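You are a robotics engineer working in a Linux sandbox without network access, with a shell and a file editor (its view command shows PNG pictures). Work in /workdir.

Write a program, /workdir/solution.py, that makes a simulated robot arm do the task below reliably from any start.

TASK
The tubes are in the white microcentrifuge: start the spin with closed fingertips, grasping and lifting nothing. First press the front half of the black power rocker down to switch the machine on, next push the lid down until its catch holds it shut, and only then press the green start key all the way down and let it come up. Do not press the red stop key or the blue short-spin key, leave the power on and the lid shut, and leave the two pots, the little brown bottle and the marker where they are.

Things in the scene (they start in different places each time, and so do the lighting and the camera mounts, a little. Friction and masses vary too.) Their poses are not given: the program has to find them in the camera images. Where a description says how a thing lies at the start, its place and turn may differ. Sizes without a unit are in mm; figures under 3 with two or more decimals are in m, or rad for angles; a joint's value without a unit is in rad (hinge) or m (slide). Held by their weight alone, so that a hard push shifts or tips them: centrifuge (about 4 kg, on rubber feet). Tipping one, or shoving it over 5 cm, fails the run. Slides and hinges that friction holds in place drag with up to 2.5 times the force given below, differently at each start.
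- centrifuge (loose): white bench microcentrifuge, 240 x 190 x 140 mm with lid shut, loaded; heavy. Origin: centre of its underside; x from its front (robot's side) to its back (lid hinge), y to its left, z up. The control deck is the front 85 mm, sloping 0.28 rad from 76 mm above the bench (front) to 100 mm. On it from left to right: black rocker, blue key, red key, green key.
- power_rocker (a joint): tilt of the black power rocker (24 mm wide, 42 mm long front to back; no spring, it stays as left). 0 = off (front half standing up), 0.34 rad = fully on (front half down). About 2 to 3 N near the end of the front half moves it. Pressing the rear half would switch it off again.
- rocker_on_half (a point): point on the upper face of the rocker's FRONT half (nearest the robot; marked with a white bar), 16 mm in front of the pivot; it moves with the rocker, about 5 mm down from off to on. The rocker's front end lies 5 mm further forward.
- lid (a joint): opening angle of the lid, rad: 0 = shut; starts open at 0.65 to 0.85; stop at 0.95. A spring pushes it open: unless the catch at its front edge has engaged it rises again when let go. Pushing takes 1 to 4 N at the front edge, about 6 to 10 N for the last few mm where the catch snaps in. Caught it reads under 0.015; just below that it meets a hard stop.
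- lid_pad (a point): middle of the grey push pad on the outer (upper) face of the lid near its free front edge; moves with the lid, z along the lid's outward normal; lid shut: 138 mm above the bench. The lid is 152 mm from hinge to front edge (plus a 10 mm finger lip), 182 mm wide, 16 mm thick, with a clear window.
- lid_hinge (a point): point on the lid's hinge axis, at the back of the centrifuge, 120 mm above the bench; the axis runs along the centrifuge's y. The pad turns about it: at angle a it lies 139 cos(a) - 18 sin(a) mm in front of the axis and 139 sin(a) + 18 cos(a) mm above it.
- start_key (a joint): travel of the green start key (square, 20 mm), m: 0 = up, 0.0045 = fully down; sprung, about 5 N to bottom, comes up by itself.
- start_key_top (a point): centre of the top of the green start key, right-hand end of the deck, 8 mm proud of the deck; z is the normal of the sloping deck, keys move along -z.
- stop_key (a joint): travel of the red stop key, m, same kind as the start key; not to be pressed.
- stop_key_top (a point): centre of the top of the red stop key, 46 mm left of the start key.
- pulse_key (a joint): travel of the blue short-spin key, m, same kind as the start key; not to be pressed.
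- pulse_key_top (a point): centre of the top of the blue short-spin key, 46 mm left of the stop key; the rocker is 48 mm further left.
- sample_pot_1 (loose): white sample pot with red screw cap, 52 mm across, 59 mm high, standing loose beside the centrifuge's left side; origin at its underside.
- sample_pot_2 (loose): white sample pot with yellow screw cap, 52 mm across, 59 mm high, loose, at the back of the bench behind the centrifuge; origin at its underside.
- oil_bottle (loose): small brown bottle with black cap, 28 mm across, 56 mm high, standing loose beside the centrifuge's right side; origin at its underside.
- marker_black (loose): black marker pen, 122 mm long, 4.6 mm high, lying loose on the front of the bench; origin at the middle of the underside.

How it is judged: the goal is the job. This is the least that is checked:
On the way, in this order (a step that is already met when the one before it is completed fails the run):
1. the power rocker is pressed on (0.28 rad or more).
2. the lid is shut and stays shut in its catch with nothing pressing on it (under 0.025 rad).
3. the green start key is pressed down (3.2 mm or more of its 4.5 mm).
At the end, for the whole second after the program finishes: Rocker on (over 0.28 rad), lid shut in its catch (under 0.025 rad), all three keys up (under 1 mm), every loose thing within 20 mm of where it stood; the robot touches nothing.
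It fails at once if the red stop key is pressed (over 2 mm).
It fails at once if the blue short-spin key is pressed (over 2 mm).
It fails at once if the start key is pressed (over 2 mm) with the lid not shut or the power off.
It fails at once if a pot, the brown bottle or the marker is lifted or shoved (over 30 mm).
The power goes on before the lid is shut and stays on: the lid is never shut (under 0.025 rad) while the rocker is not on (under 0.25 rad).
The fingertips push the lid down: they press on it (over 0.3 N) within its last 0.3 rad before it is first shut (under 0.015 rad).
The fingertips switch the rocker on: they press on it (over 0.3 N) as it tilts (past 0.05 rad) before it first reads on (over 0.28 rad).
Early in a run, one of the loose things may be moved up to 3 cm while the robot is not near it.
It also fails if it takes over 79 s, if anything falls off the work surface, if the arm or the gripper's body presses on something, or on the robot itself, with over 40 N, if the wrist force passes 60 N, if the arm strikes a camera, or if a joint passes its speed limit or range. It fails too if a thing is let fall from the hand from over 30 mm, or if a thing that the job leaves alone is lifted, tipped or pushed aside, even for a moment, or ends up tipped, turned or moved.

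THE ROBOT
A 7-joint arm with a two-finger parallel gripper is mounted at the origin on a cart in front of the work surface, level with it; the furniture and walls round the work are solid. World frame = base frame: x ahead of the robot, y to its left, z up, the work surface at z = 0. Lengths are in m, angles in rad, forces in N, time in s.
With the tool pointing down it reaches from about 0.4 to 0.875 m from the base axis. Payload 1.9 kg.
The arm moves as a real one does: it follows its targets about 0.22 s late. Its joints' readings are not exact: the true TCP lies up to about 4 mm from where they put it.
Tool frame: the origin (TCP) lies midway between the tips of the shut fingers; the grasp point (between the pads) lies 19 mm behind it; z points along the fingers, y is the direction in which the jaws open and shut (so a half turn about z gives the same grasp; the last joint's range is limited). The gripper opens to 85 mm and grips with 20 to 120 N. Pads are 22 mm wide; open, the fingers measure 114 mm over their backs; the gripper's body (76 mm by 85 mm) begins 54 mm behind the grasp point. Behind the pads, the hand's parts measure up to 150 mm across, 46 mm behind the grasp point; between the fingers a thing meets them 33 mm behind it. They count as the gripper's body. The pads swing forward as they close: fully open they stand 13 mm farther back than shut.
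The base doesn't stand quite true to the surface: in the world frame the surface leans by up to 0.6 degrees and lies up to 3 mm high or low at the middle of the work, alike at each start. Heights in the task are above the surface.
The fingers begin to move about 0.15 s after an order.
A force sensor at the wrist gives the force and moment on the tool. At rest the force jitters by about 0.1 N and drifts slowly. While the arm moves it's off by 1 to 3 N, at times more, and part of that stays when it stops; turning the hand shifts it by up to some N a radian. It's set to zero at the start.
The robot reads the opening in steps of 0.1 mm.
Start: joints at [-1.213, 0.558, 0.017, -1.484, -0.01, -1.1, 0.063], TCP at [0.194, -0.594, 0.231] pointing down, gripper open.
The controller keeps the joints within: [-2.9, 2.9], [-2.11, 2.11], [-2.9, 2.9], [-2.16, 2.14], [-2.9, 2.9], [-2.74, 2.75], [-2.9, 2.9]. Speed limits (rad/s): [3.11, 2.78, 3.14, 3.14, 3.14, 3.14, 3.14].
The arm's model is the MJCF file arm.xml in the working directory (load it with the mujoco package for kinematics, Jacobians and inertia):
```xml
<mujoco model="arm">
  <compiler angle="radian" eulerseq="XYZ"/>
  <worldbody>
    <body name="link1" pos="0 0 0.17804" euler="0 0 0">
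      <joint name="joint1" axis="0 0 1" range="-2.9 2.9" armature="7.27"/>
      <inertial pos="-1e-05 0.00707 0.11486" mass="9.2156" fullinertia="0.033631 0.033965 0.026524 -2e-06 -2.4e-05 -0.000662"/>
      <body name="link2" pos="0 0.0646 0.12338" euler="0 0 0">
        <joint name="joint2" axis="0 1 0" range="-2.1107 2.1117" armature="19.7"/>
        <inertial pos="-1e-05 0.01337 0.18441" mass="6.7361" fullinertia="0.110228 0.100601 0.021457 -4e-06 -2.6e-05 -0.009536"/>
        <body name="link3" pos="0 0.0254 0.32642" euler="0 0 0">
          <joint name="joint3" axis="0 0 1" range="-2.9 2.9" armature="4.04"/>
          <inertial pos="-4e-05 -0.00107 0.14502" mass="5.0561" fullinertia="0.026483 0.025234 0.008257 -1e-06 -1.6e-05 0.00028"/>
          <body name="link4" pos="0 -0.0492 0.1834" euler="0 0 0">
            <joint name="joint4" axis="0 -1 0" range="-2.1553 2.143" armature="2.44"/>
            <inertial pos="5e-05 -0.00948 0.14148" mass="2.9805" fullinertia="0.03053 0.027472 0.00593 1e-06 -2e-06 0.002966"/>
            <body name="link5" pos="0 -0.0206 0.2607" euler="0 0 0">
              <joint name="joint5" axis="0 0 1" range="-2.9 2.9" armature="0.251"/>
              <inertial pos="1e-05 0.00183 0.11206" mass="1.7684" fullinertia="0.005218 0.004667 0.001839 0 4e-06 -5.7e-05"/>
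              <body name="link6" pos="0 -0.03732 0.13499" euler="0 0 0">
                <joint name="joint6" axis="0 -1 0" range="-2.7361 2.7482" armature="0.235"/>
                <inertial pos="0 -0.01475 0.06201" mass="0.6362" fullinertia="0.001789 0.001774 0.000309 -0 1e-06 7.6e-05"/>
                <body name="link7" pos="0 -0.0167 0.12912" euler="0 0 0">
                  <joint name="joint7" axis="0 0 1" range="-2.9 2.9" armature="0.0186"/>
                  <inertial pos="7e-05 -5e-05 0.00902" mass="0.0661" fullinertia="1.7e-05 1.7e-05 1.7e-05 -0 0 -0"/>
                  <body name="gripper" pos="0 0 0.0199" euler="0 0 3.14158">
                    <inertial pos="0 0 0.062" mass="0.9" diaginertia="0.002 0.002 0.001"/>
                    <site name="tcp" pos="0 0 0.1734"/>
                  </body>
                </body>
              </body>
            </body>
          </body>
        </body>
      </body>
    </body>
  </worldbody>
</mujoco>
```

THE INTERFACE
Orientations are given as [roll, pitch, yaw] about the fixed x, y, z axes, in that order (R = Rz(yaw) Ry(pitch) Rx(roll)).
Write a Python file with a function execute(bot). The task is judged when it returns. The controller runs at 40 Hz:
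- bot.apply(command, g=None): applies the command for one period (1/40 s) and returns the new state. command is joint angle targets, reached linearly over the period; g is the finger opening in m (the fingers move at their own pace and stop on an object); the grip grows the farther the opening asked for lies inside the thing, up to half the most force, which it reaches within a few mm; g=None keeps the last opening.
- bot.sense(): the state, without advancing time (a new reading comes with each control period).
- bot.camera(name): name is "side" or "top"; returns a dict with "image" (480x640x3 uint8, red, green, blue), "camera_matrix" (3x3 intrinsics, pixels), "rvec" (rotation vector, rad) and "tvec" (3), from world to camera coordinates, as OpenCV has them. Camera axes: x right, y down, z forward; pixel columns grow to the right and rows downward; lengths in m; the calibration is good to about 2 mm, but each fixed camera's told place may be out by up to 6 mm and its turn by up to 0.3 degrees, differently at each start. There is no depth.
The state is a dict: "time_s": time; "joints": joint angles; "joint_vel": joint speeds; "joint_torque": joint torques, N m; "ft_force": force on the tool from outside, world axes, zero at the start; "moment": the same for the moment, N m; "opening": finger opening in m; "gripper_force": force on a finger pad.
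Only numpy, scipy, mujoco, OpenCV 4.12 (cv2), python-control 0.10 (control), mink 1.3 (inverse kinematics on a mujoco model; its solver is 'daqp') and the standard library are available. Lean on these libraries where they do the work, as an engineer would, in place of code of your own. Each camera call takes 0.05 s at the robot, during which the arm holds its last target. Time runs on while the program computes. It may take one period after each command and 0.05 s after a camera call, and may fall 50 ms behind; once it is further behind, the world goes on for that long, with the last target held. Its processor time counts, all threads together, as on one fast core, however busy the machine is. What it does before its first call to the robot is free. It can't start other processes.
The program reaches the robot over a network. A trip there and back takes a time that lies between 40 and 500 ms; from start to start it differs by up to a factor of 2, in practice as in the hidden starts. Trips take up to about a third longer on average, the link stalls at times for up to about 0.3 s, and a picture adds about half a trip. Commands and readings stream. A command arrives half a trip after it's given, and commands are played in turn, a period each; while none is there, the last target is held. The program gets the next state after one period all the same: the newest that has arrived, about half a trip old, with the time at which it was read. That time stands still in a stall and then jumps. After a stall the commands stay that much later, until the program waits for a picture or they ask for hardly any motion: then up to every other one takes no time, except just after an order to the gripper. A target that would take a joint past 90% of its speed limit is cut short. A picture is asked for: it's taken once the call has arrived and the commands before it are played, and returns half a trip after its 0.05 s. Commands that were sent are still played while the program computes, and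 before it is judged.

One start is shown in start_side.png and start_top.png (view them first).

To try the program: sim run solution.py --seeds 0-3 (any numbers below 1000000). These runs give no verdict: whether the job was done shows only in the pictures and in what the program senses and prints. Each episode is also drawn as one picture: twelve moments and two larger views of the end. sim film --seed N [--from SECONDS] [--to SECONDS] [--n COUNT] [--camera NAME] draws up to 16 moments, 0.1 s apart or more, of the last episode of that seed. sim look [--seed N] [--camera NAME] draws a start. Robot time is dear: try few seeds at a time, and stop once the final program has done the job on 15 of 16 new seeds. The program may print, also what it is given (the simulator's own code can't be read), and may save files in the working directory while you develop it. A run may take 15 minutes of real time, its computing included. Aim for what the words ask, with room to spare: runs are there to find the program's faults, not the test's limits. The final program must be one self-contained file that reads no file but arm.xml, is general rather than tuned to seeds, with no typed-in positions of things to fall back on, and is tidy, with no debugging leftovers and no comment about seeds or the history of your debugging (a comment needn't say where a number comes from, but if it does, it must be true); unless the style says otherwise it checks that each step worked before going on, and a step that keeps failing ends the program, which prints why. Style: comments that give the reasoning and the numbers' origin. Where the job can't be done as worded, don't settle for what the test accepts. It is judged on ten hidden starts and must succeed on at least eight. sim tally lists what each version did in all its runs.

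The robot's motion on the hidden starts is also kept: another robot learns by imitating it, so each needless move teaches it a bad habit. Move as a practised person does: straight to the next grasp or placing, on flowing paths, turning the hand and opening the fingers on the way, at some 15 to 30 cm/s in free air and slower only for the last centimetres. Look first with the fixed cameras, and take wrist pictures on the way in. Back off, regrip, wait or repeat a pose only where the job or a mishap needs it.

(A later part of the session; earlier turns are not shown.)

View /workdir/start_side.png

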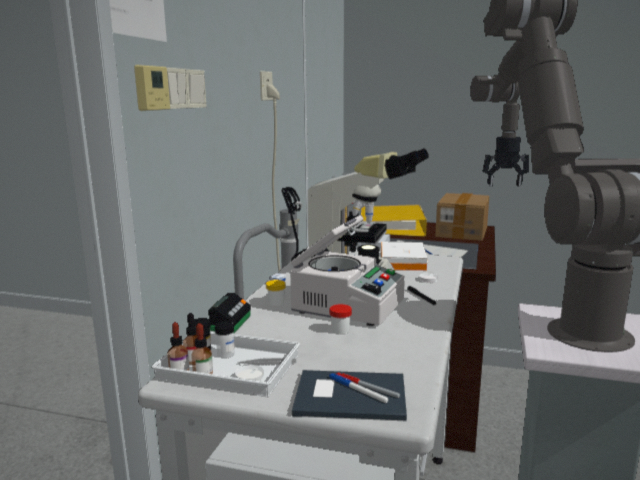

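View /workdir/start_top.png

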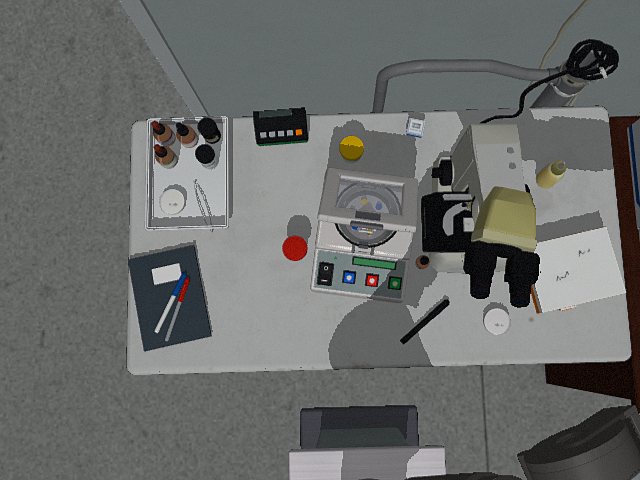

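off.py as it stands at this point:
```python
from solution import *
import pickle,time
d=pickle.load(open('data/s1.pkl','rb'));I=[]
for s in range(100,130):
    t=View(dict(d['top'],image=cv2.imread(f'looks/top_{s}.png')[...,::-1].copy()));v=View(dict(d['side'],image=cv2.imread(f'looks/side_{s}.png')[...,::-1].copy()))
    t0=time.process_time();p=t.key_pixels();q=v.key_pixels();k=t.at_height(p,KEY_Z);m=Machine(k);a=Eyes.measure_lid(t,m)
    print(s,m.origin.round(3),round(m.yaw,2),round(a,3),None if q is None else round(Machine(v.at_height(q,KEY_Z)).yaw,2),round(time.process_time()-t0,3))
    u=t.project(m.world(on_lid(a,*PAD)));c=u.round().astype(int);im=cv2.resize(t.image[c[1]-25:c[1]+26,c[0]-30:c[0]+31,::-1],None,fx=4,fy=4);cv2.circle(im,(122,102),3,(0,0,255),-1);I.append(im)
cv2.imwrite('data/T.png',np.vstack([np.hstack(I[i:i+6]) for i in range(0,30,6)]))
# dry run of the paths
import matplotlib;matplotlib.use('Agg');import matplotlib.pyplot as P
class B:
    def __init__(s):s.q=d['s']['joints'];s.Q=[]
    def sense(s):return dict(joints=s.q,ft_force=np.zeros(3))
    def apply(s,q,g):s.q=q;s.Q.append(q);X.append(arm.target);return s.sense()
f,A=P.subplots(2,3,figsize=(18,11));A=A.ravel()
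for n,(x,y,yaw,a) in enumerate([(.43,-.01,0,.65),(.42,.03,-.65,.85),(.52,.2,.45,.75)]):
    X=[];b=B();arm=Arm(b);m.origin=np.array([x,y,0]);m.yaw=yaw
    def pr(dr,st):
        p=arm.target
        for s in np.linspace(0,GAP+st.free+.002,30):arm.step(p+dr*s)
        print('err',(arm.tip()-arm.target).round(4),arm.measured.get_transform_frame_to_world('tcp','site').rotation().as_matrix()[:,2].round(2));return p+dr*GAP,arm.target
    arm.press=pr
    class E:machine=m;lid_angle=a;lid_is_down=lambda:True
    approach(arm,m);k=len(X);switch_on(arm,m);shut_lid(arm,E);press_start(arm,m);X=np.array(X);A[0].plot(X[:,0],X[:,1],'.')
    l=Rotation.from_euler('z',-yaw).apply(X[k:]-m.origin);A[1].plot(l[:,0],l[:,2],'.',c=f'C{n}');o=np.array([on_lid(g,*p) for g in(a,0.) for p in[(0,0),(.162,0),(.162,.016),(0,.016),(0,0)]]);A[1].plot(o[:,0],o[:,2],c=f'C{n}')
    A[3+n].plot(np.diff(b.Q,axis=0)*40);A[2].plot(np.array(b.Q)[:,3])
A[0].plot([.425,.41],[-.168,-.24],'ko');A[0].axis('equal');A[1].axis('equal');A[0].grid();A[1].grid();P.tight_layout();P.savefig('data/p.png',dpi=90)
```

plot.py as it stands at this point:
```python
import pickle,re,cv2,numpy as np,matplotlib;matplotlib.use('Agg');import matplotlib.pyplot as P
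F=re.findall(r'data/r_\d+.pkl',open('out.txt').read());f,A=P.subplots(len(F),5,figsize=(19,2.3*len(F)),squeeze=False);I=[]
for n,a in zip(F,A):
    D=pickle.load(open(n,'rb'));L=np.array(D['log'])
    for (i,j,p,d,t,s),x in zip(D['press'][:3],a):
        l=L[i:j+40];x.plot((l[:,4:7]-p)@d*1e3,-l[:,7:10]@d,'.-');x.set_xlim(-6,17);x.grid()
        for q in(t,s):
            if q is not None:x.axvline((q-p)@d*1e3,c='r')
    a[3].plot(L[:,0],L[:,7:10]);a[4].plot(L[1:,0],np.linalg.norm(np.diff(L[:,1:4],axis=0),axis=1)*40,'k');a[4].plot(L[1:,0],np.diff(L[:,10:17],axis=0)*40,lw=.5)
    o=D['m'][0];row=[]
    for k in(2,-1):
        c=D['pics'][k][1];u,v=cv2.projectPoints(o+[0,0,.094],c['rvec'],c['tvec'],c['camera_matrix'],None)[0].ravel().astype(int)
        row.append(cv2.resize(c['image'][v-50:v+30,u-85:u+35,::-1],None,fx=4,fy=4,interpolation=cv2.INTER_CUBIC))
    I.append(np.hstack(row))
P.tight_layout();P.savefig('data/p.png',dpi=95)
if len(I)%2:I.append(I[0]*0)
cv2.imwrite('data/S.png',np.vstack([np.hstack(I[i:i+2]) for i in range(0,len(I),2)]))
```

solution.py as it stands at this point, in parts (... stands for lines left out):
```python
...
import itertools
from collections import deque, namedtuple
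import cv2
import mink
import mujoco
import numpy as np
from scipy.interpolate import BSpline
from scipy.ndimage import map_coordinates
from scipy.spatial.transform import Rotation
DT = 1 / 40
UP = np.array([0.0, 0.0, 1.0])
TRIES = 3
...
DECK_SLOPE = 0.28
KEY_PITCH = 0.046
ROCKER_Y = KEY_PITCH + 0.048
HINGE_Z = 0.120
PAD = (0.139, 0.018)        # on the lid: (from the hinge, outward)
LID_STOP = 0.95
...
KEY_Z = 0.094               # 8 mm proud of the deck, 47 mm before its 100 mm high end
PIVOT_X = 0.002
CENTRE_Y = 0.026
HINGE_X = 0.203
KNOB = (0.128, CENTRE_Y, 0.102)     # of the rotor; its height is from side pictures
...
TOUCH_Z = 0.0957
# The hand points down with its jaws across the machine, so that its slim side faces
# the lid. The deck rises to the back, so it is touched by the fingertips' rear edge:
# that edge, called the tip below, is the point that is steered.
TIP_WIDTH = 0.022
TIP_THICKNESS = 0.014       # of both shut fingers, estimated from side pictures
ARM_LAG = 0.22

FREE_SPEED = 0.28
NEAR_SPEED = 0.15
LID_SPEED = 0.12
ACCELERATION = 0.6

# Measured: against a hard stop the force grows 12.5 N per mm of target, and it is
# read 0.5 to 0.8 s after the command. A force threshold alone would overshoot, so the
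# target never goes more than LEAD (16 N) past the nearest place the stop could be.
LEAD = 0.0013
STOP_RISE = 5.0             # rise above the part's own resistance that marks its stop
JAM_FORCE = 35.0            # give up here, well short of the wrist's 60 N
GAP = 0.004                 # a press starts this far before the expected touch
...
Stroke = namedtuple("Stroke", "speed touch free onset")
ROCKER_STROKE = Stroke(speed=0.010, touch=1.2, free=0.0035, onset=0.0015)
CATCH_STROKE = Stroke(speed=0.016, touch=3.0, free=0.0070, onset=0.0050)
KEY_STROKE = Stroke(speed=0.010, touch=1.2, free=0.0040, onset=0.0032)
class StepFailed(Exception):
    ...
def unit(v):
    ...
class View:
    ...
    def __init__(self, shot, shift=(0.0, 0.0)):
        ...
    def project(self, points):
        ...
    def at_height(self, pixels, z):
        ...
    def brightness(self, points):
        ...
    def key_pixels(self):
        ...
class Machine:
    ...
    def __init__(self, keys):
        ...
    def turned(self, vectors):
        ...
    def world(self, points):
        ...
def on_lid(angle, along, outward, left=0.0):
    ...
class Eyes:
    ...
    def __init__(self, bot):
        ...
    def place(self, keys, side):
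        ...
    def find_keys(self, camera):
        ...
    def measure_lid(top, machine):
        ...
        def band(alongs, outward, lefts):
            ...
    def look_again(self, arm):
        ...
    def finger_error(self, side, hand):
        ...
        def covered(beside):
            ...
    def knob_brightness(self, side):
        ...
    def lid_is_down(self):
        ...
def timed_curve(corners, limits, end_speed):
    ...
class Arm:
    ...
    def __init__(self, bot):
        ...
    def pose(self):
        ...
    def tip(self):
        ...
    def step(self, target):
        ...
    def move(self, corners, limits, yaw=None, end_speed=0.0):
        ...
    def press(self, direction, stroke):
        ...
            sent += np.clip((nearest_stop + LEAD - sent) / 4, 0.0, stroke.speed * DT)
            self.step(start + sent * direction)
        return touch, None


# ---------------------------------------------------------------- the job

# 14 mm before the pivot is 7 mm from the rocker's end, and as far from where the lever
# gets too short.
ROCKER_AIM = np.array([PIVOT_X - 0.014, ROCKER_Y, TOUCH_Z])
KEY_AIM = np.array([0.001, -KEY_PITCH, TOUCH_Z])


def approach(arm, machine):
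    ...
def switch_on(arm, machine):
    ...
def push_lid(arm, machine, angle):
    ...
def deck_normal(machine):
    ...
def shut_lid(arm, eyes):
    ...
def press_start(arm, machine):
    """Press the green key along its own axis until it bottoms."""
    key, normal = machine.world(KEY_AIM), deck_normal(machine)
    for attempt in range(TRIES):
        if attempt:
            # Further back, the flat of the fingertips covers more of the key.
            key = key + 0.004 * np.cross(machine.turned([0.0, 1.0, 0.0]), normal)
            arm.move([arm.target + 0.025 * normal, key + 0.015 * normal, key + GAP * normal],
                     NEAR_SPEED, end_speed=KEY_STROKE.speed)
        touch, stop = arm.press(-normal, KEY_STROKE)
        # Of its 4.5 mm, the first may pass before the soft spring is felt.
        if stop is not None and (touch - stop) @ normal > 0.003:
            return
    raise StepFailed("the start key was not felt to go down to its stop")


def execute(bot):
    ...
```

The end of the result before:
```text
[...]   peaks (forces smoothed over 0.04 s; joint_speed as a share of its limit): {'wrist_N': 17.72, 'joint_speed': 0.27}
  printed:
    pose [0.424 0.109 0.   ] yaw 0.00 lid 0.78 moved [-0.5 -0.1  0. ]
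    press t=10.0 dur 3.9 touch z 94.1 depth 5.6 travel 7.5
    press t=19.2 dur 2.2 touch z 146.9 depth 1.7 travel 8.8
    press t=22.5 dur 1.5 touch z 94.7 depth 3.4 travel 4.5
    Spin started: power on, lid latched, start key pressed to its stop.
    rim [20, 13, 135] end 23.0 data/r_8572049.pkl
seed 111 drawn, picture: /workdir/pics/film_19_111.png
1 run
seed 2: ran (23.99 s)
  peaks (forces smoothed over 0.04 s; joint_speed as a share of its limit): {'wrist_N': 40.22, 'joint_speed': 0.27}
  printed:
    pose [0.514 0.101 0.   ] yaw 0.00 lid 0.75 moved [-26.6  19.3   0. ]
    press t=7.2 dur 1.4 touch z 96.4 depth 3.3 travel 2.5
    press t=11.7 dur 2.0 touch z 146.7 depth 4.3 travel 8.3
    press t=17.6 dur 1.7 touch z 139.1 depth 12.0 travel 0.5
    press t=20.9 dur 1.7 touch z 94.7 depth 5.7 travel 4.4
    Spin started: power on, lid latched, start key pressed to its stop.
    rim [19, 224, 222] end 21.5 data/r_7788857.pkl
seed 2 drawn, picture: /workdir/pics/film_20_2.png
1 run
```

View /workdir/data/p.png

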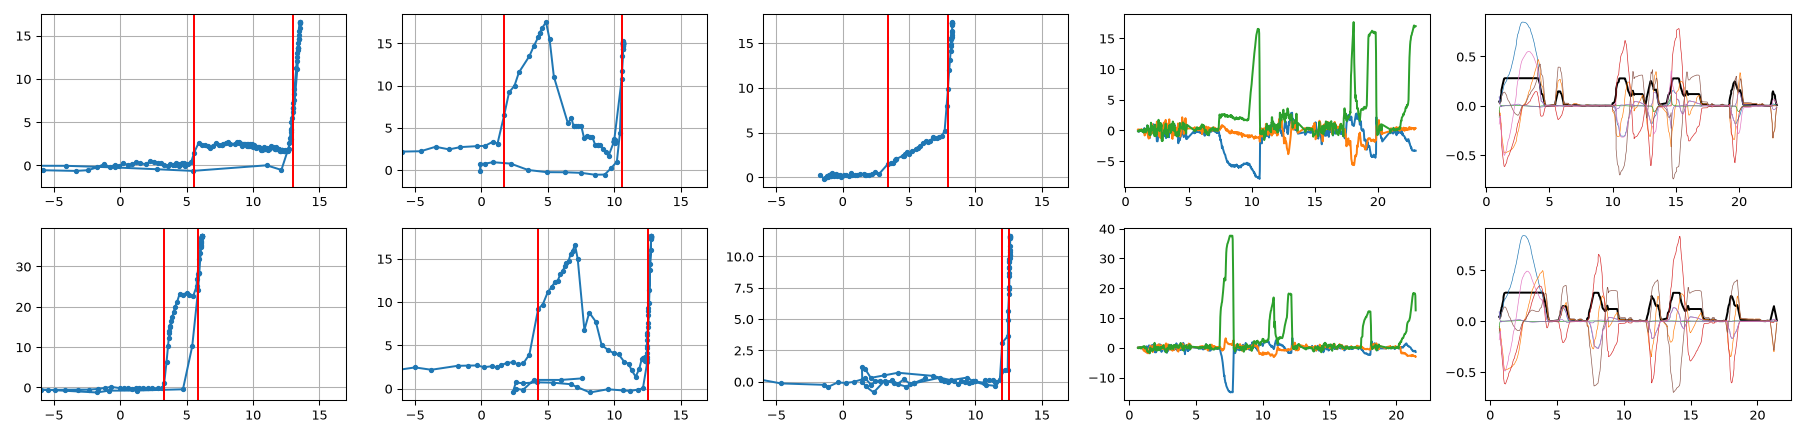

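```bash
cd /workdir; cat edh.py - > ed3.py <<'E'
between("# 14 mm before the pivot","KEY_AIM =",'''# The task's point on the rocker's front half. Nearer the pivot the force needed rises
# steeply, whereas a miss past the front end meets nothing and is simply tried again.
ROCKER_AIM = np.array([PIVOT_X - 0.016, ROCKER_Y, TOUCH_Z])
''')
R("Of its 4.5 mm, the first may pass","Up to 1 mm of its 4.5 mm may pass")
R('''FREE_SPEED = 0.28
NEAR_SPEED = 0.15
LID_SPEED = 0.12
ACCELERATION = 0.6
''','''FREE_SPEED = 0.28           # m/s: a practised person's pace in free air
NEAR_SPEED = 0.15           # down to the deck and off it
LID_SPEED = 0.12            # the lid is light and gives way, so it is met on the move
ACCELERATION = 0.6          # m/s^2, along the path and round its bends
''')
open('solution.py','w').write(s)
E
python3 ed3.py; echo 'ROCKER_AIM[0]-=.014' > fa.py; sh mkdev.sh fa.py; sim run dev.py --seeds 3; cat solution.py
```

```text
seed 3: ran (23.12 s)
  peaks (forces smoothed over 0.04 s; joint_speed as a share of its limit): {'wrist_N': 16.37, 'joint_speed': 0.27}
  printed:
    pose [0.472 0.027 0.   ] yaw -0.34 lid 0.64 moved [-1.  -0.2  0. ]
    press t=7.5 dur 1.9 touch None travel None
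    press t=12.2 dur 4.0 touch z 95.5 depth 4.2 travel 9.1
    press t=16.6 dur 2.1 touch z 147.0 depth 3.0 travel 8.8
    press t=19.8 dur 1.6 touch z 95.1 depth 4.4 travel 4.7
    Spin started: power on, lid latched, start key pressed to its stop.
    rim [14, 132] end 20.4 data/r_6721987.pkl
seed 3 drawn, picture: /workdir/pics/film_21_3.png
1 run
"""Start the microcentrifuge with shut fingertips: rocker on, lid shut, start key.

The three coloured keys give the machine's pose in the fixed cameras. Each of the
three parts is then pushed until the wrist feels its travel and its hard stop.

"Machine frame": origin on the bench under the red key, x to the back, y to the
left, z up. Lengths are in m, angles in rad, forces in N.
"""
import itertools
from collections import deque, namedtuple

import cv2
import mink
import mujoco
import numpy as np
from scipy.interpolate import BSpline
from scipy.ndimage import map_coordinates
from scipy.spatial.transform import Rotation

DT = 1 / 40
UP = np.array([0.0, 0.0, 1.0])
TRIES = 3

# The machine, from the task's description.
DECK_SLOPE = 0.28
KEY_PITCH = 0.046
ROCKER_Y = KEY_PITCH + 0.048
HINGE_Z = 0.120
PAD = (0.139, 0.018)        # on the lid: (from the hinge, outward)
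LID_STOP = 0.95
# The machine, measured in top pictures rectified to its frame.
KEY_Z = 0.094               # 8 mm proud of the deck, 47 mm before its 100 mm high end
PIVOT_X = 0.002
CENTRE_Y = 0.026
HINGE_X = 0.203
KNOB = (0.128, CENTRE_Y, 0.102)     # of the rotor; its height is from side pictures
# Height, by the joints' readings, at which the wrist felt rocker and key in trials.
TOUCH_Z = 0.0957

# The hand points down with its jaws across the machine, so that its slim side faces
# the lid. The deck rises to the back, so it is touched by the fingertips' rear edge:
# that edge, called the tip below, is the point that is steered.
TIP_WIDTH = 0.022
TIP_THICKNESS = 0.014       # of both shut fingers, estimated from side pictures
ARM_LAG = 0.22

FREE_SPEED = 0.28           # m/s: a practised person's pace in free air
NEAR_SPEED = 0.15           # down to the deck and off it
LID_SPEED = 0.12            # the lid is light and gives way, so it is met on the move
ACCELERATION = 0.6          # m/s^2, along the path and round its bends

# Measured: against a hard stop the force grows 12.5 N per mm of target, and it is
# read 0.5 to 0.8 s after the command. A force threshold alone would overshoot, so the
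# target never goes more than LEAD (16 N) past the nearest place the stop could be.
LEAD = 0.0013
STOP_RISE = 5.0             # rise above the part's own resistance that marks its stop
JAM_FORCE = 35.0            # give up here, well short of the wrist's 60 N
GAP = 0.004                 # a press starts this far before the expected touch

# speed: of the slow push; touch: force that marks the first touch; free: travel from
# there that is sure to be free of the stop; onset: travel over which the part's own
# resistance builds up, so that a rise in force is not yet the stop.
Stroke = namedtuple("Stroke", "speed touch free onset")
ROCKER_STROKE = Stroke(speed=0.010, touch=1.2, free=0.0035, onset=0.0015)
CATCH_STROKE = Stroke(speed=0.016, touch=3.0, free=0.0070, onset=0.0050)
KEY_STROKE = Stroke(speed=0.010, touch=1.2, free=0.0040, onset=0.0032)


class StepFailed(Exception):
    """A step could not be done; the message says why."""


def unit(v):
    return v / np.linalg.norm(v)


# ---------------------------------------------------------------- seeing

class View:
    """One picture with its camera's geometry; `shift` (pixels) corrects the aim."""

    def __init__(self, shot, shift=(0.0, 0.0)):
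        self.image = shot["image"]
        self.grey = cv2.cvtColor(self.image, cv2.COLOR_RGB2GRAY)
        self.K = np.array(shot["camera_matrix"], float)
        self.K[:2, 2] += shift
        self.R = cv2.Rodrigues(np.asarray(shot["rvec"], float))[0]
        self.eye = -self.R.T @ np.ravel(shot["tvec"])

    def project(self, points):
        p = (np.asarray(points) - self.eye) @ (self.K @ self.R).T
        return p[..., :2] / p[..., 2:]

    def at_height(self, pixels, z):
        """The world points at height z that are seen at the pixels (n x 2)."""
        rays = np.c_[pixels, np.ones(len(pixels))] @ np.linalg.inv(self.K @ self.R).T
        return self.eye + rays * (z - self.eye[2]) / rays[:, 2:]

    def brightness(self, points):
        u, v = self.project(points).T
        return map_coordinates(self.grey, [v, u], output=float, order=1)

    def key_pixels(self):
        """Centres of the blue, red and green key: the three blobs in an even row."""
        planes = cv2.split(self.image)
        blobs = []
        for c in (2, 0, 1):
            # A colour's share of the brightness stays the same in a shadow.
            excess = cv2.subtract(planes[c], cv2.max(planes[c - 1], planes[c - 2]))
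            mask = (excess > planes[c] // 4) & (excess > 14)
            outlines, _ = cv2.findContours(mask.view(np.uint8), cv2.RETR_EXTERNAL,
                                           cv2.CHAIN_APPROX_NONE)
            # The hull takes in the key's white dot; a key covers 30 to 110 pixels.
            hulls = [cv2.moments(cv2.convexHull(o)) for o in outlines if len(o) > 10]
            blobs.append([(m["m10"] / m["m00"], m["m01"] / m["m00"])
                          for m in hulls if 15 < m["m00"] < 180])
        rows = np.array(list(itertools.product(*blobs))).reshape(-1, 3, 2)
        points = self.at_height(rows.reshape(-1, 2), KEY_Z).reshape(-1, 3, 3)
        blue, red, green = points.transpose(1, 0, 2)
        misfit = (np.abs(np.linalg.norm(blue - green, axis=1) - 2 * KEY_PITCH)
                  + np.linalg.norm((blue + green) / 2 - red, axis=1))
        return rows[misfit.argmin()] if np.any(misfit < 0.014) else None


class Machine:
    """The centrifuge's pose, from its blue, red and green key in the world."""

    def __init__(self, keys):
        left = keys[0] - keys[2]
        self.yaw = np.arctan2(-left[0], left[1])
        self.origin = keys.mean(axis=0) - KEY_Z * UP

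    def turned(self, vectors):
        return Rotation.from_euler("z", self.yaw).apply(vectors)

    def world(self, points):
        return self.origin + self.turned(points)


def on_lid(angle, along, outward, left=0.0):
    """Machine-frame place of a point of the lid, for one or many opening angles."""
    c, s = np.cos(angle), np.sin(angle)
    return np.stack([HINGE_X - along * c + outward * s,
                     np.full_like(c, CENTRE_Y + left),
                     HINGE_Z + along * s + outward * c], axis=-1)


class Eyes:
    """What the two fixed cameras tell about the machine."""

    def __init__(self, bot):
        self.bot = bot
        self.shift = np.zeros(2)
        top, pixels = self.find_keys("top")
        keys = top.at_height(pixels, KEY_Z)
        self.lid_angle = self.measure_lid(top, Machine(keys))

        # The cameras' mounting errors are alike in size and independent: across the
        # side camera's line of sight, where both measure well, take their mean.
        self.empty, self.pixels = self.find_keys("side")    # the scene without the hand
        across = unit(np.cross(keys[1] - self.empty.eye, UP))
        apart = (self.empty.at_height(self.pixels, KEY_Z) - keys).mean(axis=0) @ across
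        self.place(keys + across * apart / 2, self.empty)
        self.bare_knob = self.knob_brightness(self.empty)

    def place(self, keys, side):
        """Adopt these places of the keys, and aim the side camera's model at them."""
        self.keys, self.machine = keys, Machine(keys)
        error = (self.pixels - side.project(keys)).mean(axis=0)
        self.shift += error
        side.K[:2, 2] += error

    def find_keys(self, camera):
        for _ in range(TRIES):
            view = View(self.bot.camera(camera), self.shift)
            pixels = view.key_pixels()
            if pixels is not None:
                return view, pixels
        raise StepFailed(f"the {camera} camera does not show the centrifuge's keys")

    @staticmethod
    def measure_lid(top, machine):
        """The angle at which the grey pad and lip stand out most from the white lid."""
        angles = np.arange(0.60, LID_STOP, 0.005)

        def band(alongs, outward, lefts):
            return np.mean([top.brightness(machine.world(on_lid(angles, a, outward, y)))
                            for a in alongs for y in lefts], axis=0)

        middle, pad_rows = (-0.015, 0.0, 0.015), PAD[0] + np.array([-0.007, 0.0, 0.007])
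        grey = band(pad_rows, PAD[1], middle) + band([0.158], 0.010, middle)
        white = band(pad_rows, PAD[1], (-0.04, 0.04)) + band([0.151], 0.015, middle)
        return angles[np.argmax(white / grey)]

    def look_again(self, arm):
        """Place the machine relative to the fingers, which hang above the rocker."""
        side, pixels = self.find_keys("side")
        # The machine may have been moved since the first look; 0.7 pixel is above noise.
        keys = self.keys
        if np.linalg.norm((pixels - self.pixels).mean(axis=0)) > 0.7:
            keys = keys + side.at_height(pixels, KEY_Z) - side.at_height(self.pixels, KEY_Z)
            self.pixels = pixels
        # Camera and joint errors add up to 5 mm or more, too much for the rocker's short
        # half. They cancel when fingers and keys are measured in the same picture.
        self.place(keys - self.finger_error(side, arm.pose()), side)

    def finger_error(self, side, hand):
        """How far the fingers appear beside their pose `hand`, across the line of sight."""
        back, jaws, down = hand.rotation().as_matrix().T
        middle = hand.translation() - back * TIP_WIDTH / 2
        across = unit(np.cross(middle - side.eye, UP))
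        half = (TIP_WIDTH * abs(across @ back) + TIP_THICKNESS * abs(across @ jaws)) / 2
        spine = middle - np.linspace(0.005, 0.035, 16)[:, None] * down
        offsets = np.arange(-0.014, 0.014, 0.00025)

        def covered(beside):
            """Per offset, how much a line along the fingers differs from the empty scene."""
            points = (spine + (offsets + beside)[:, None, None] * across).reshape(-1, 3)
            now, before = side.brightness(points), self.empty.brightness(points)
            change = np.abs(now - before) / (0.5 * np.maximum(now, before) + 15)
            return np.minimum(change, 1).reshape(len(offsets), -1).mean(axis=1)

        # Covered just inside both edges, free just outside: 1 for a perfect outline.
        outline = np.mean([covered(sign * (half - d)) - covered(sign * (half + d))
                           for sign in (-1, 1) for d in (0.0015, 0.003, 0.0045)], axis=0)
        return across * (offsets[outline.argmax()] if outline.max() > 0.25 else 0.0)

    def knob_brightness(self, side):
        """The darkest grey level within three pixels of the rotor's knob."""
        u, v = side.project(self.machine.world(KNOB)).round().astype(int)
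        return float(side.grey[v - 3:v + 4, u - 3:u + 4].min())

    def lid_is_down(self):
        """The white lid, when down, hides the rotor's black knob from the side camera."""
        side = View(self.bot.camera("side"), self.shift)
        return self.knob_brightness(side) > 1.5 * self.bare_knob + 12


# ---------------------------------------------------------------- moving

def timed_curve(corners, limits, end_speed):
    """Points, a period apart, of a smooth curve that rounds off the corners.

    Also returns the share of the way done at each. `limits` are the speed limits
    near each corner; the curve starts from rest and ends at `end_speed`.
    """
    degree = min(3, len(corners) - 1)
    knots = np.r_[np.zeros(degree), np.linspace(0, 1, len(corners) - degree + 1),
                  np.ones(degree)]
    spline = BSpline(knots, np.c_[corners, limits], degree)
    u = np.linspace(0, 1, 500)
    samples, d1, d2 = spline(u), spline(u, 1)[:, :3], spline(u, 2)[:, :3]
    ds = np.linalg.norm(np.diff(samples[:, :3], axis=0), axis=1)
    radius = np.linalg.norm(d1, axis=1) ** 3 / (np.linalg.norm(np.cross(d1, d2), axis=1) + 1e-15)
    v = np.clip(np.sqrt(ACCELERATION * radius), 0.005, samples[:, 3])
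    v[0], v[-1] = 0.0, end_speed
    # v^2 may change by at most 2 a s over a distance s, forwards and backwards.
    s = np.r_[0, np.cumsum(ds)]
    gain = 2 * ACCELERATION * s
    v2 = np.minimum(np.minimum.accumulate(v ** 2 - gain) + gain,
                    np.minimum.accumulate((v ** 2 + gain)[::-1])[::-1] - gain)
    v = np.sqrt(np.maximum(v2, 0))
    t = np.r_[0, np.cumsum(2 * ds / (v[:-1] + v[1:]))]
    ticks = np.linspace(0, t[-1], int(np.ceil(t[-1] / DT)) + 1)[1:]
    return spline(np.interp(ticks, t, u))[:, :3], np.interp(ticks, t, s) / s[-1]


class Arm:
    """Streams fingertip targets to the robot, the hand down and the fingers shut."""

    def __init__(self, bot):
        model = mujoco.MjModel.from_xml_path("arm.xml")
        model.site("tcp").pos[0] += TIP_WIDTH / 2
        self.commanded = mink.Configuration(model)
        self.measured = mink.Configuration(model)
        # The deck lies at the inner edge of the reach. Position outweighs orientation,
        # so where the elbow can fold no further the hand leans a little instead.
        self.tool = mink.FrameTask("tcp", "site", position_cost=100.0, orientation_cost=1.0)
        elbow_up = mink.PostureTask(model, cost=[0, 0, 1.0, 0, 0, 0, 0])
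        elbow_up.set_target(np.zeros(7))
        self.tasks = [self.tool, elbow_up]
        self.limits = [mink.ConfigurationLimit(model, gain=0.1, min_distance_from_limits=0.035)]

        self.bot = bot
        self.state = bot.sense()
        self.commanded.update(self.state["joints"])
        start = self.commanded.get_transform_frame_to_world("tcp", "site")
        self.target = start.translation()
        self.yaw = start.rotation().compute_yaw_radians()

    def pose(self):
        self.measured.update(self.bot.sense()["joints"])
        return self.measured.get_transform_frame_to_world("tcp", "site")

    def tip(self):
        return self.pose().translation()

    def step(self, target):
        self.target = target
        self.tool.set_target(mink.SE3.from_rotation_and_translation(
            mink.SO3.from_rpy_radians(np.pi, 0.0, self.yaw), target))
        for _ in range(2):
            velocity = mink.solve_ik(self.commanded, self.tasks, DT, "daqp",
                                     damping=0.5, limits=self.limits)
            self.commanded.integrate_inplace(velocity, DT)
        self.state = self.bot.apply(self.commanded.q, 0.0)

    def move(self, corners, limits, yaw=None, end_speed=0.0):
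        """Sweep past the corners to the last one, turning the hand on the way."""
        limits = np.broadcast_to(limits, len(corners))
        points, shares = timed_curve(np.vstack([self.target, corners]),
                                     np.r_[limits[0], limits], end_speed)
        first_yaw = self.yaw
        turn = 0.0 if yaw is None else yaw - first_yaw
        for point, share in zip(points, shares):
            self.yaw = first_yaw + turn * share * (2 - share)   # eases out before arrival
            self.step(point)

    def press(self, direction, stroke):
        """Push on from GAP before a part until its hard stop is felt.

        Returns the tip's places at the first touch and at the stop, None for either
        that was not felt.
        """
        start, sent = self.target, 0.0
        unloaded = deque([-self.state["ft_force"] @ direction], maxlen=8)
        touch, travel_from, resistance = None, 0.0, np.inf
        for _ in range(int(8.0 / DT)):      # several times what a press takes
            tip = self.tip()
            depth = (tip - start) @ direction
            reading = -self.state["ft_force"] @ direction
            if depth < 0:
                # The lagging arm is still on its way in: learn the sensor's offset.
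                unloaded.append(reading)
            force = reading - np.median(unloaded)
            if force > JAM_FORCE:
                break

            if touch is None:
                if force > stroke.touch:
                    touch = tip
                elif depth > GAP + stroke.free + 0.002:
                    break
                # A touch that comes late may be on a part that is down already, so the
                # travel is counted from no deeper than about where it was expected.
                travel_from = np.clip(depth, 0.0, GAP + 0.001)
            elif depth > travel_from + stroke.onset:
                resistance = min(resistance, force)
                if force > resistance + STOP_RISE:
                    return touch, tip
                if depth > travel_from + 3 * stroke.free:   # no part travels this far
                    break
            elif force < stroke.touch and depth < travel_from + stroke.onset / 2:
                touch = None    # a force that fades at once was noise

            nearest_stop = max(depth, travel_from + stroke.free)
            # Closing a quarter of the room per period brakes smoothly.
            sent += np.clip((nearest_stop + LEAD - sent) / 4, 0.0, stroke.speed * DT)
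            self.step(start + sent * direction)
        return touch, None


# ---------------------------------------------------------------- the job

# The task's point on the rocker's front half. Nearer the pivot the force needed rises
# steeply, whereas a miss past the front end meets nothing and is simply tried again.
ROCKER_AIM = np.array([PIVOT_X - 0.016, ROCKER_Y, TOUCH_Z])
KEY_AIM = np.array([0.001, -KEY_PITCH, TOUCH_Z])


def approach(arm, machine):
    """Swing round to above the rocker, high enough for the side camera to see the keys."""
    hover = machine.world(ROCKER_AIM) + 0.075 * UP
    # The microscope's eyepieces overhang the way, to 0.45 m from the base axis in the
    # pictures. The hand passes them about 0.34 m from the axis, where it has to be
    # 0.3 m high for the elbow to fold that far.
    first, last = np.arctan2(arm.target[1], arm.target[0]), np.arctan2(hover[1], hover[0])
    tucked = [[0.35 * np.cos(b), 0.35 * np.sin(b), 0.30]
              for b in np.linspace(first + 0.35, max(last - 0.45, -0.15), 3)]
    arm.move([*tucked, hover + 0.07 * UP, hover], FREE_SPEED, yaw=machine.yaw)
    for _ in range(round(ARM_LAG / DT)):    # the fingers must have arrived for the picture
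        arm.step(hover)


def switch_on(arm, machine):
    """Press the rocker's front half; its felt height corrects the machine's."""
    aim, highest = ROCKER_AIM.copy(), -np.inf
    corners = []
    for _ in range(TRIES):
        ready = machine.world(aim) + GAP * UP
        arm.move([*corners, ready + 0.025 * UP, ready], NEAR_SPEED, yaw=machine.yaw,
                 end_speed=ROCKER_STROKE.speed)
        touch, stop = arm.press(-UP, ROCKER_STROKE)
        if touch is not None:
            highest = max(highest, touch[2])
        # Only the front half gives way by millimetres before it stops.
        if stop is not None and 0.002 < highest - stop[2] < 0.010:
            machine.origin[2] = highest - TOUCH_Z
            return
        # No touch: the fingers passed its front end. No travel: too near the pivot.
        missed = touch is None or highest - arm.tip()[2] >= 0.010
        aim[0] += 0.007 if missed else -0.007
        corners = [arm.target + 0.025 * UP]
    raise StepFailed("the power rocker did not tilt to its stop")


def push_lid(arm, machine, angle):
    """Rise from the deck over the lid's lip and push the pad round its arc.

    Returns whether the hard stop below the catch was felt.
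    """
    # The catch is felt from 8 mm above the shut position.
    angles = np.linspace(angle, (0.008 + GAP) / PAD[0], 9)
    # The fingertips' front edge bears on the pad's front half, so that they lie on the
    # pad when the lid is level.
    arc = on_lid(angles, PAD[0] + 0.004, PAD[1]) + [TIP_WIDTH, 0, 0]
    lip = on_lid(angle, 0.162, 0.016)
    over = [lip + [-0.034, 0.010, 0.025], [arc[0, 0] + 0.004, CENTRE_Y, lip[2] + 0.028]]
    arm.move([arm.target + 0.04 * UP, *machine.world([*over, *arc])],
             [FREE_SPEED] * 3 + [LID_SPEED] * len(arc), end_speed=CATCH_STROKE.speed)
    # Near shut the pad moves down and a little forward, as it lies above the hinge.
    _, stop = arm.press(machine.turned(unit(on_lid(0.0, *PAD) - on_lid(angles[-1], *PAD))),
                        CATCH_STROKE)
    return stop is not None


def deck_normal(machine):
    return machine.turned([-np.sin(DECK_SLOPE), 0.0, np.cos(DECK_SLOPE)])


def shut_lid(arm, eyes):
    """Latch the lid, go on to the start key, and see from there that it stayed down."""
    machine, angle = eyes.machine, eyes.lid_angle
    key, normal = machine.world(KEY_AIM), deck_normal(machine)
    for _ in range(TRIES):
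        felt_stop = push_lid(arm, machine, angle)
        arm.move([arm.target + 0.03 * UP, key + 0.085 * normal, key + GAP * normal], FREE_SPEED)
        down = eyes.lid_is_down()
        if down and felt_stop:
            return
        # A lid that rose may be as high as its stop; one that is down needs a short push.
        angle = 0.2 if down else LID_STOP
    raise StepFailed("the lid did not stay in its catch")


def press_start(arm, machine):
    """Press the green key along its own axis until it bottoms."""
    key, normal = machine.world(KEY_AIM), deck_normal(machine)
    for attempt in range(TRIES):
        if attempt:
            # Further back, the flat of the fingertips covers more of the key.
            key = key + 0.004 * np.cross(machine.turned([0.0, 1.0, 0.0]), normal)
            arm.move([arm.target + 0.025 * normal, key + 0.015 * normal, key + GAP * normal],
                     NEAR_SPEED, end_speed=KEY_STROKE.speed)
        touch, stop = arm.press(-normal, KEY_STROKE)
        # Up to 1 mm of its 4.5 mm may pass before the soft spring is felt.
        if stop is not None and (touch - stop) @ normal > 0.003:
            return
    raise StepFailed("the start key was not felt to go down to its stop")


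def execute(bot):
    arm = Arm(bot)
    try:
        eyes = Eyes(bot)
    except StepFailed as failure:
        print(f"Not started: {failure}.")
        return
    try:
        approach(arm, eyes.machine)
        eyes.look_again(arm)
        switch_on(arm, eyes.machine)
        shut_lid(arm, eyes)
        press_start(arm, eyes.machine)
        print("Spin started: power on, lid latched, start key pressed to its stop.")
    except StepFailed as failure:
        print(f"Stopped: {failure}.")
    # Let the key come up and leave the hand clear of the machine.
    arm.move([arm.target + 0.04 * deck_normal(eyes.machine)], NEAR_SPEED)
```

```bash
cd /workdir; cat edh.py - > ed4.py <<'E'
R('''        self.state = bot.sense()
        self.commanded.update(self.state["joints"])''','''        self.commanded.update(bot.sense()["joints"])''')
R('self.state = self.bot.apply','self.bot.apply')
s=s.replace('self.state["ft_force"]','self.bot.sense()["ft_force"]');assert 'self.state' not in s
R('if depth < 0:','if depth < GAP / 8:')
R('a key covers 30 to 110 pixels','a key is about 10 pixels across')
R('there that is sure to be free of the stop; onset: travel over which the part\'s own','there that a well-aimed push has before the stop; onset: travel over which the part\'s own')
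R('''        middle, pad_rows =''','''        # From the hinge outward: the pad, the white front edge, then the grey lip.
        middle, pad_rows =''')
R('''    lip = on_lid(angle, 0.162, 0.016)
''','''    lip = on_lid(angle, 0.162, 0.016)   # the lid's highest edge, passed about 2 cm off
''')
open('solution.py','w').write(s)
E
python3 ed4.py; sim run solution.py --seeds 1000-1007
```

```text
seed 1000: ran (17.38 s)
  peaks (forces smoothed over 0.04 s; joint_speed as a share of its limit): {'wrist_N': 17.57, 'joint_speed': 0.27}
  printed:
    Spin started: power on, lid latched, start key pressed to its stop.
seed 1001: ran (17.35 s)
  peaks (forces smoothed over 0.04 s; joint_speed as a share of its limit): {'wrist_N': 19.04, 'joint_speed': 0.26}
  printed:
    Spin started: power on, lid latched, start key pressed to its stop.
seed 1002: ran (17.67 s)
  peaks (forces smoothed over 0.04 s; joint_speed as a share of its limit): {'wrist_N': 19.16, 'joint_speed': 0.26}
  printed:
    Spin started: power on, lid latched, start key pressed to its stop.
seed 1003: ran (17.37 s)
  peaks (forces smoothed over 0.04 s; joint_speed as a share of its limit): {'wrist_N': 18.74, 'joint_speed': 0.26}
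  printed:
    Spin started: power on, lid latched, start key pressed to its stop.
seed 1004: ran (17.17 s)
  peaks (forces smoothed over 0.04 s; joint_speed as a share of its limit): {'wrist_N': 19.86, 'joint_speed': 0.27}
  printed:
    Spin started: power on, lid latched, start key pressed to its stop.
seed 1005: ran (18.09 s)
  peaks (forces smoothed over 0.04 s; joint_speed as a share of its limit): {'wrist_N': 19.14, 'joint_speed': 0.26}
  printed:
    Spin started: power on, lid latched, start key pressed to its stop.
seed 1006: ran (17.28 s)
  peaks (forces smoothed over 0.04 s; joint_speed as a share of its limit): {'wrist_N': 16.56, 'joint_speed': 0.27}
  printed:
    Spin started: power on, lid latched, start key pressed to its stop.
seed 1007: ran (16.8 s)
  peaks (forces smoothed over 0.04 s; joint_speed as a share of its limit): {'wrist_N': 17.89, 'joint_speed': 0.27}
  printed:
    Spin started: power on, lid latched, start key pressed to its stop.
seed 1000 drawn, picture: /workdir/pics/film_29_1000.png
seed 1001 drawn, picture: /workdir/pics/film_29_1001.png
seed 1002 drawn, picture: /workdir/pics/film_29_1002.png
seed 1003 drawn, picture: /workdir/pics/film_29_1003.png
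seed 1004 drawn, picture: /workdir/pics/film_29_1004.png
seed 1005 drawn, picture: /workdir/pics/film_29_1005.png
seed 1006 drawn, picture: /workdir/pics/film_29_1006.png
seed 1007 drawn, picture: /workdir/pics/film_29_1007.png
8 run
```

```bash
cd /workdir; sim run solution.py --seeds 1008-1015; sim tally
```

View /workdir/pics/film_29_1000.png

```text
seed 1008: ran (17.01 s)
  peaks (forces smoothed over 0.04 s; joint_speed as a share of its limit): {'wrist_N': 19.24, 'joint_speed': 0.27}
  printed:
    Spin started: power on, lid latched, start key pressed to its stop.
seed 1009: ran (16.5 s)
  peaks (forces smoothed over 0.04 s; joint_speed as a share of its limit): {'wrist_N': 20.2, 'joint_speed': 0.26}
  printed:
    Spin started: power on, lid latched, start key pressed to its stop.
seed 1010: ran (17.25 s)
  peaks (forces smoothed over 0.04 s; joint_speed as a share of its limit): {'wrist_N': 20.57, 'joint_speed': 0.27}
  printed:
    Spin started: power on, lid latched, start key pressed to its stop.
seed 1011: ran (17.1 s)
  peaks (forces smoothed over 0.04 s; joint_speed as a share of its limit): {'wrist_N': 17.17, 'joint_speed': 0.27}
  printed:
    Spin started: power on, lid latched, start key pressed to its stop.
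seed 1012: ran (16.41 s)
  peaks (forces smoothed over 0.04 s; joint_speed as a share of its limit): {'wrist_N': 18.93, 'joint_speed': 0.27}
  printed:
    Spin started: power on, lid latched, start key pressed to its stop.
seed 1013: ran (18.5 s)
  peaks (forces smoothed over 0.04 s; joint_speed as a share of its limit): {'wrist_N': 19.43, 'joint_speed': 0.27}
  printed:
    Spin started: power on, lid latched, start key pressed to its stop.
seed 1014: ran (17.84 s)
  peaks (forces smoothed over 0.04 s; joint_speed as a share of its limit): {'wrist_N': 17.8, 'joint_speed': 0.26}
  printed:
    Spin started: power on, lid latched, start key pressed to its stop.
seed 1015: ran (17.58 s)
  peaks (forces smoothed over 0.04 s; joint_speed as a share of its limit): {'wrist_N': 18.04, 'joint_speed': 0.27}
  printed:
    Spin started: power on, lid latched, start key pressed to its stop.
seed 1008 drawn, picture: /workdir/pics/film_37_1008.png
seed 1009 drawn, picture: /workdir/pics/film_37_1009.png
seed 1010 drawn, picture: /workdir/pics/film_37_1010.png
seed 1011 drawn, picture: /workdir/pics/film_37_1011.png
seed 1012 drawn, picture: /workdir/pics/film_37_1012.png
seed 1013 drawn, picture: /workdir/pics/film_37_1013.png
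seed 1014 drawn, picture: /workdir/pics/film_37_1014.png
seed 1015 drawn, picture: /workdir/pics/film_37_1015.png
8 run
version 1, grab.py: 6 runs, on seeds 0-5; peak wrist force 0 N, highest fall 0 mm, largest shift of a thing to be left alone 0 mm
version 2, exp.py: 2 runs, on seeds 0-1; peak wrist force 52 N, highest fall 0 mm, largest shift of a thing to be left alone 0 mm
version 3, dev.py: 4 runs, on seeds 0-3; peak wrist force 26 N, highest fall 0 mm, largest shift of a thing to be left alone 0 mm
version 4, dev.py: 6 runs, on seeds 1-2,100,111,113,127; peak wrist force 44 N, highest fall 0 mm, largest shift of a thing to be left alone 0 mm
version 5, dev.py: 1 runs, on seeds 111; peak wrist force 18 N, highest fall 0 mm, largest shift of a thing to be left alone 0 mm
version 6, dev.py: 1 runs, on seeds 2; peak wrist force 40 N, highest fall 0 mm, largest shift of a thing to be left alone 0 mm
version 7, dev.py: 1 runs, on seeds 3; peak wrist force 16 N, highest fall 0 mm, largest shift of a thing to be left alone 0 mm
version 8, solution.py as it stands: 16 runs, on seeds 1000-1015; peak wrist force 21 N, highest fall 0 mm, largest shift of a thing to be left alone 0 mm
```

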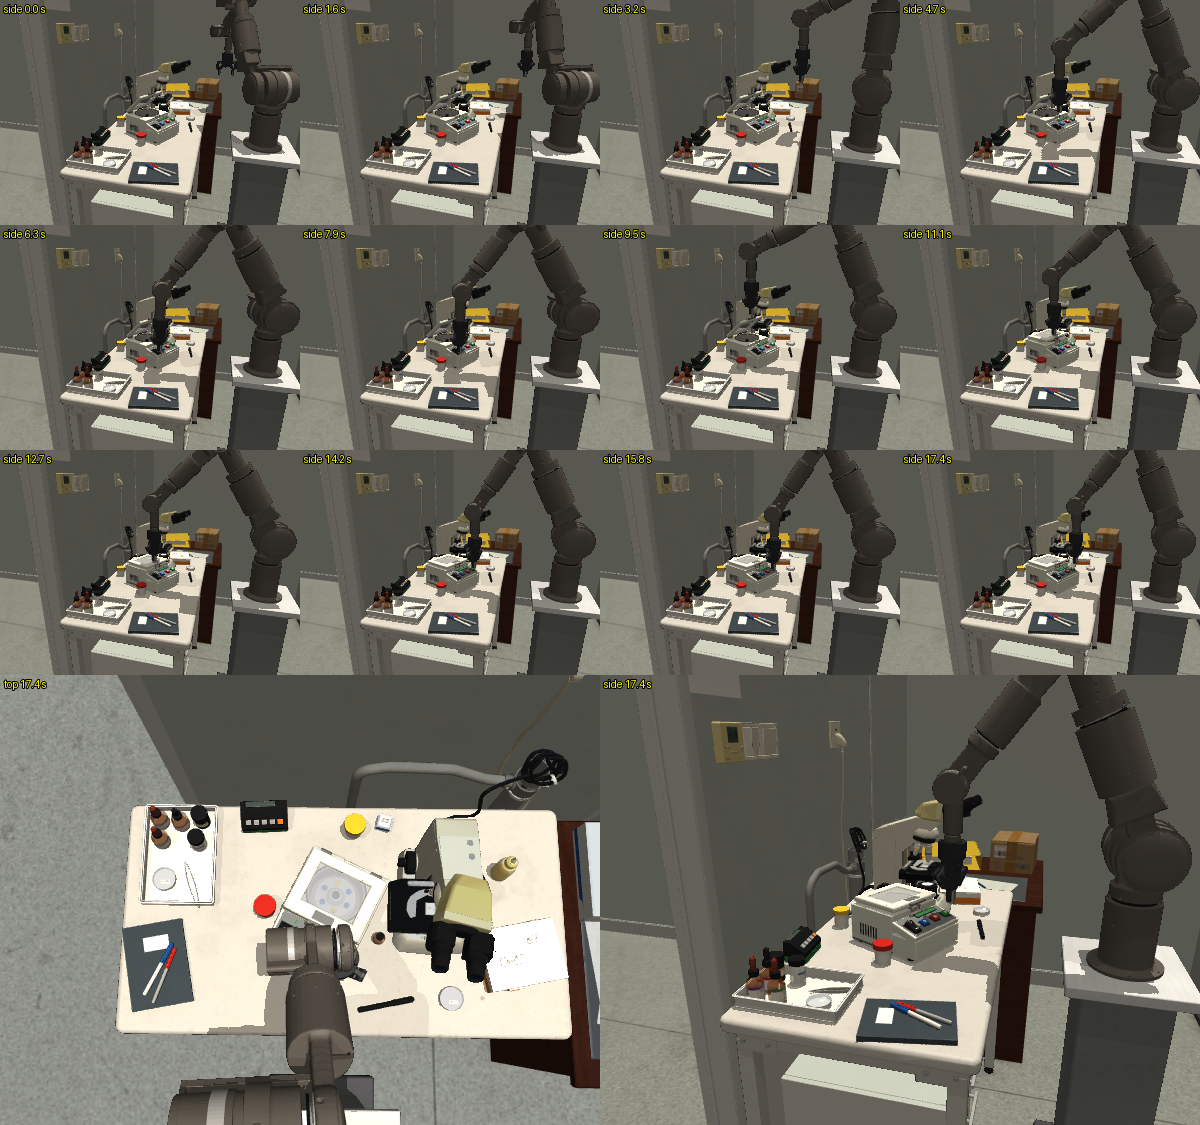

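```bash
cd /workdir; python3 - <<'E'
from solution import *
import glob,pickle
d=pickle.load(open('data/s1.pkl','rb'));I=[]
for s in range(1000,1016):
    im=cv2.resize(cv2.imread(glob.glob(f'pics/film_*_{s}.png')[0])[675:,600:],(640,480),interpolation=cv2.INTER_CUBIC)
    p=View(dict(d['side'],image=im[...,::-1].copy())).key_pixels();u,v=(360,270) if p is None else p[1].astype(int)
    c=cv2.resize(im[v-50:v+32,u-85:u+35],None,fx=4,fy=4,interpolation=cv2.INTER_CUBIC);cv2.putText(c,str(s),(5,20),0,.7,(0,0,255),2);I.append(c)
cv2.imwrite('data/S.png',np.vstack([np.hstack(I[i:i+4]) for i in range(0,16,4)]))
E
mkdir -p dev; mv ed*.py f[ab].py off*.py v*.py exp.py grab.py dev.py plot.py mkdev.sh out.txt looks dev/; ls
```

View /workdir/data/S.png

```text
arm.xml
data
dev
pics
solution.py
start_side.png
start_top.png
```

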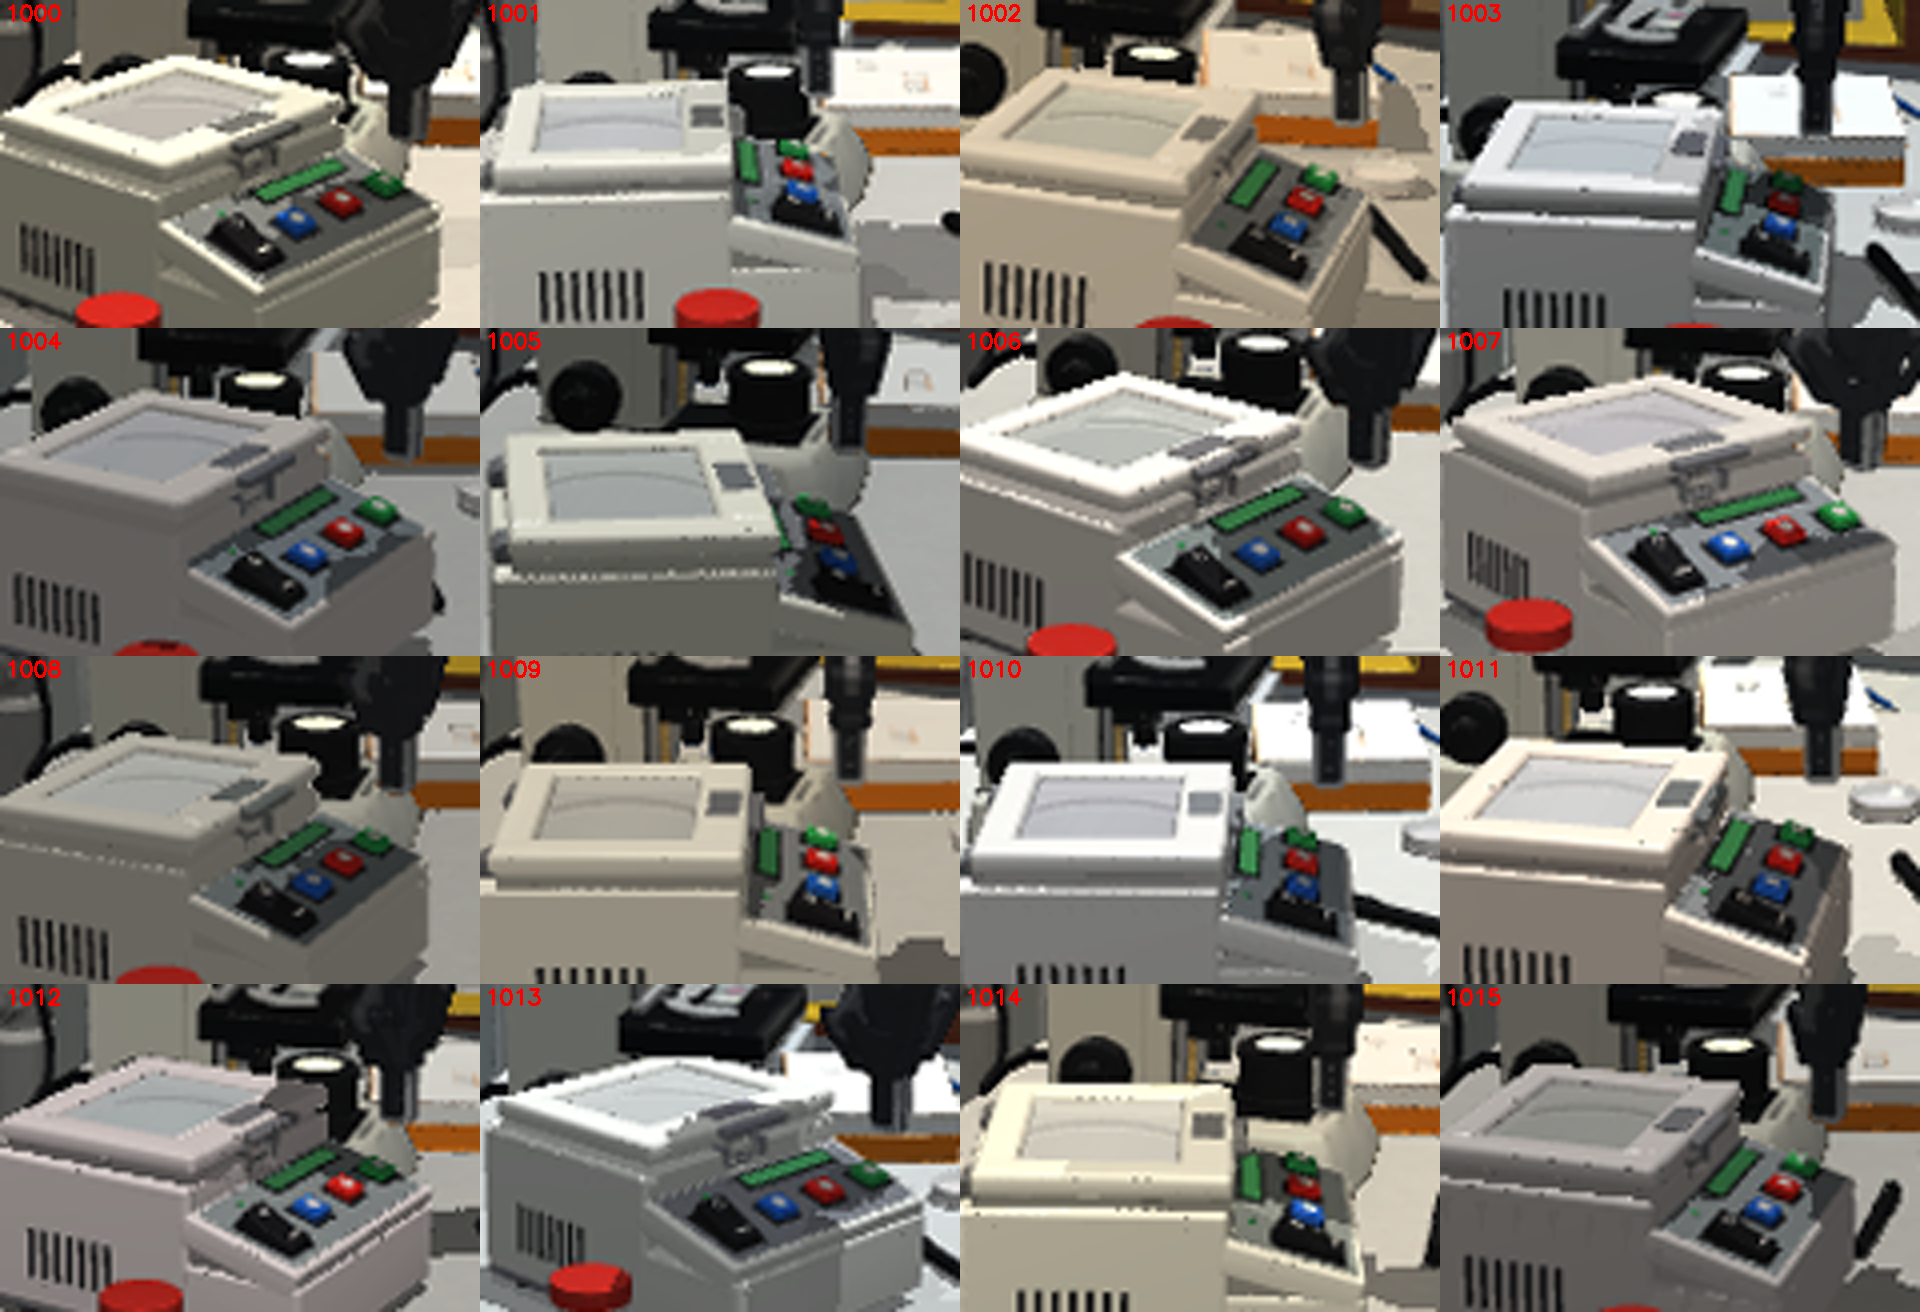

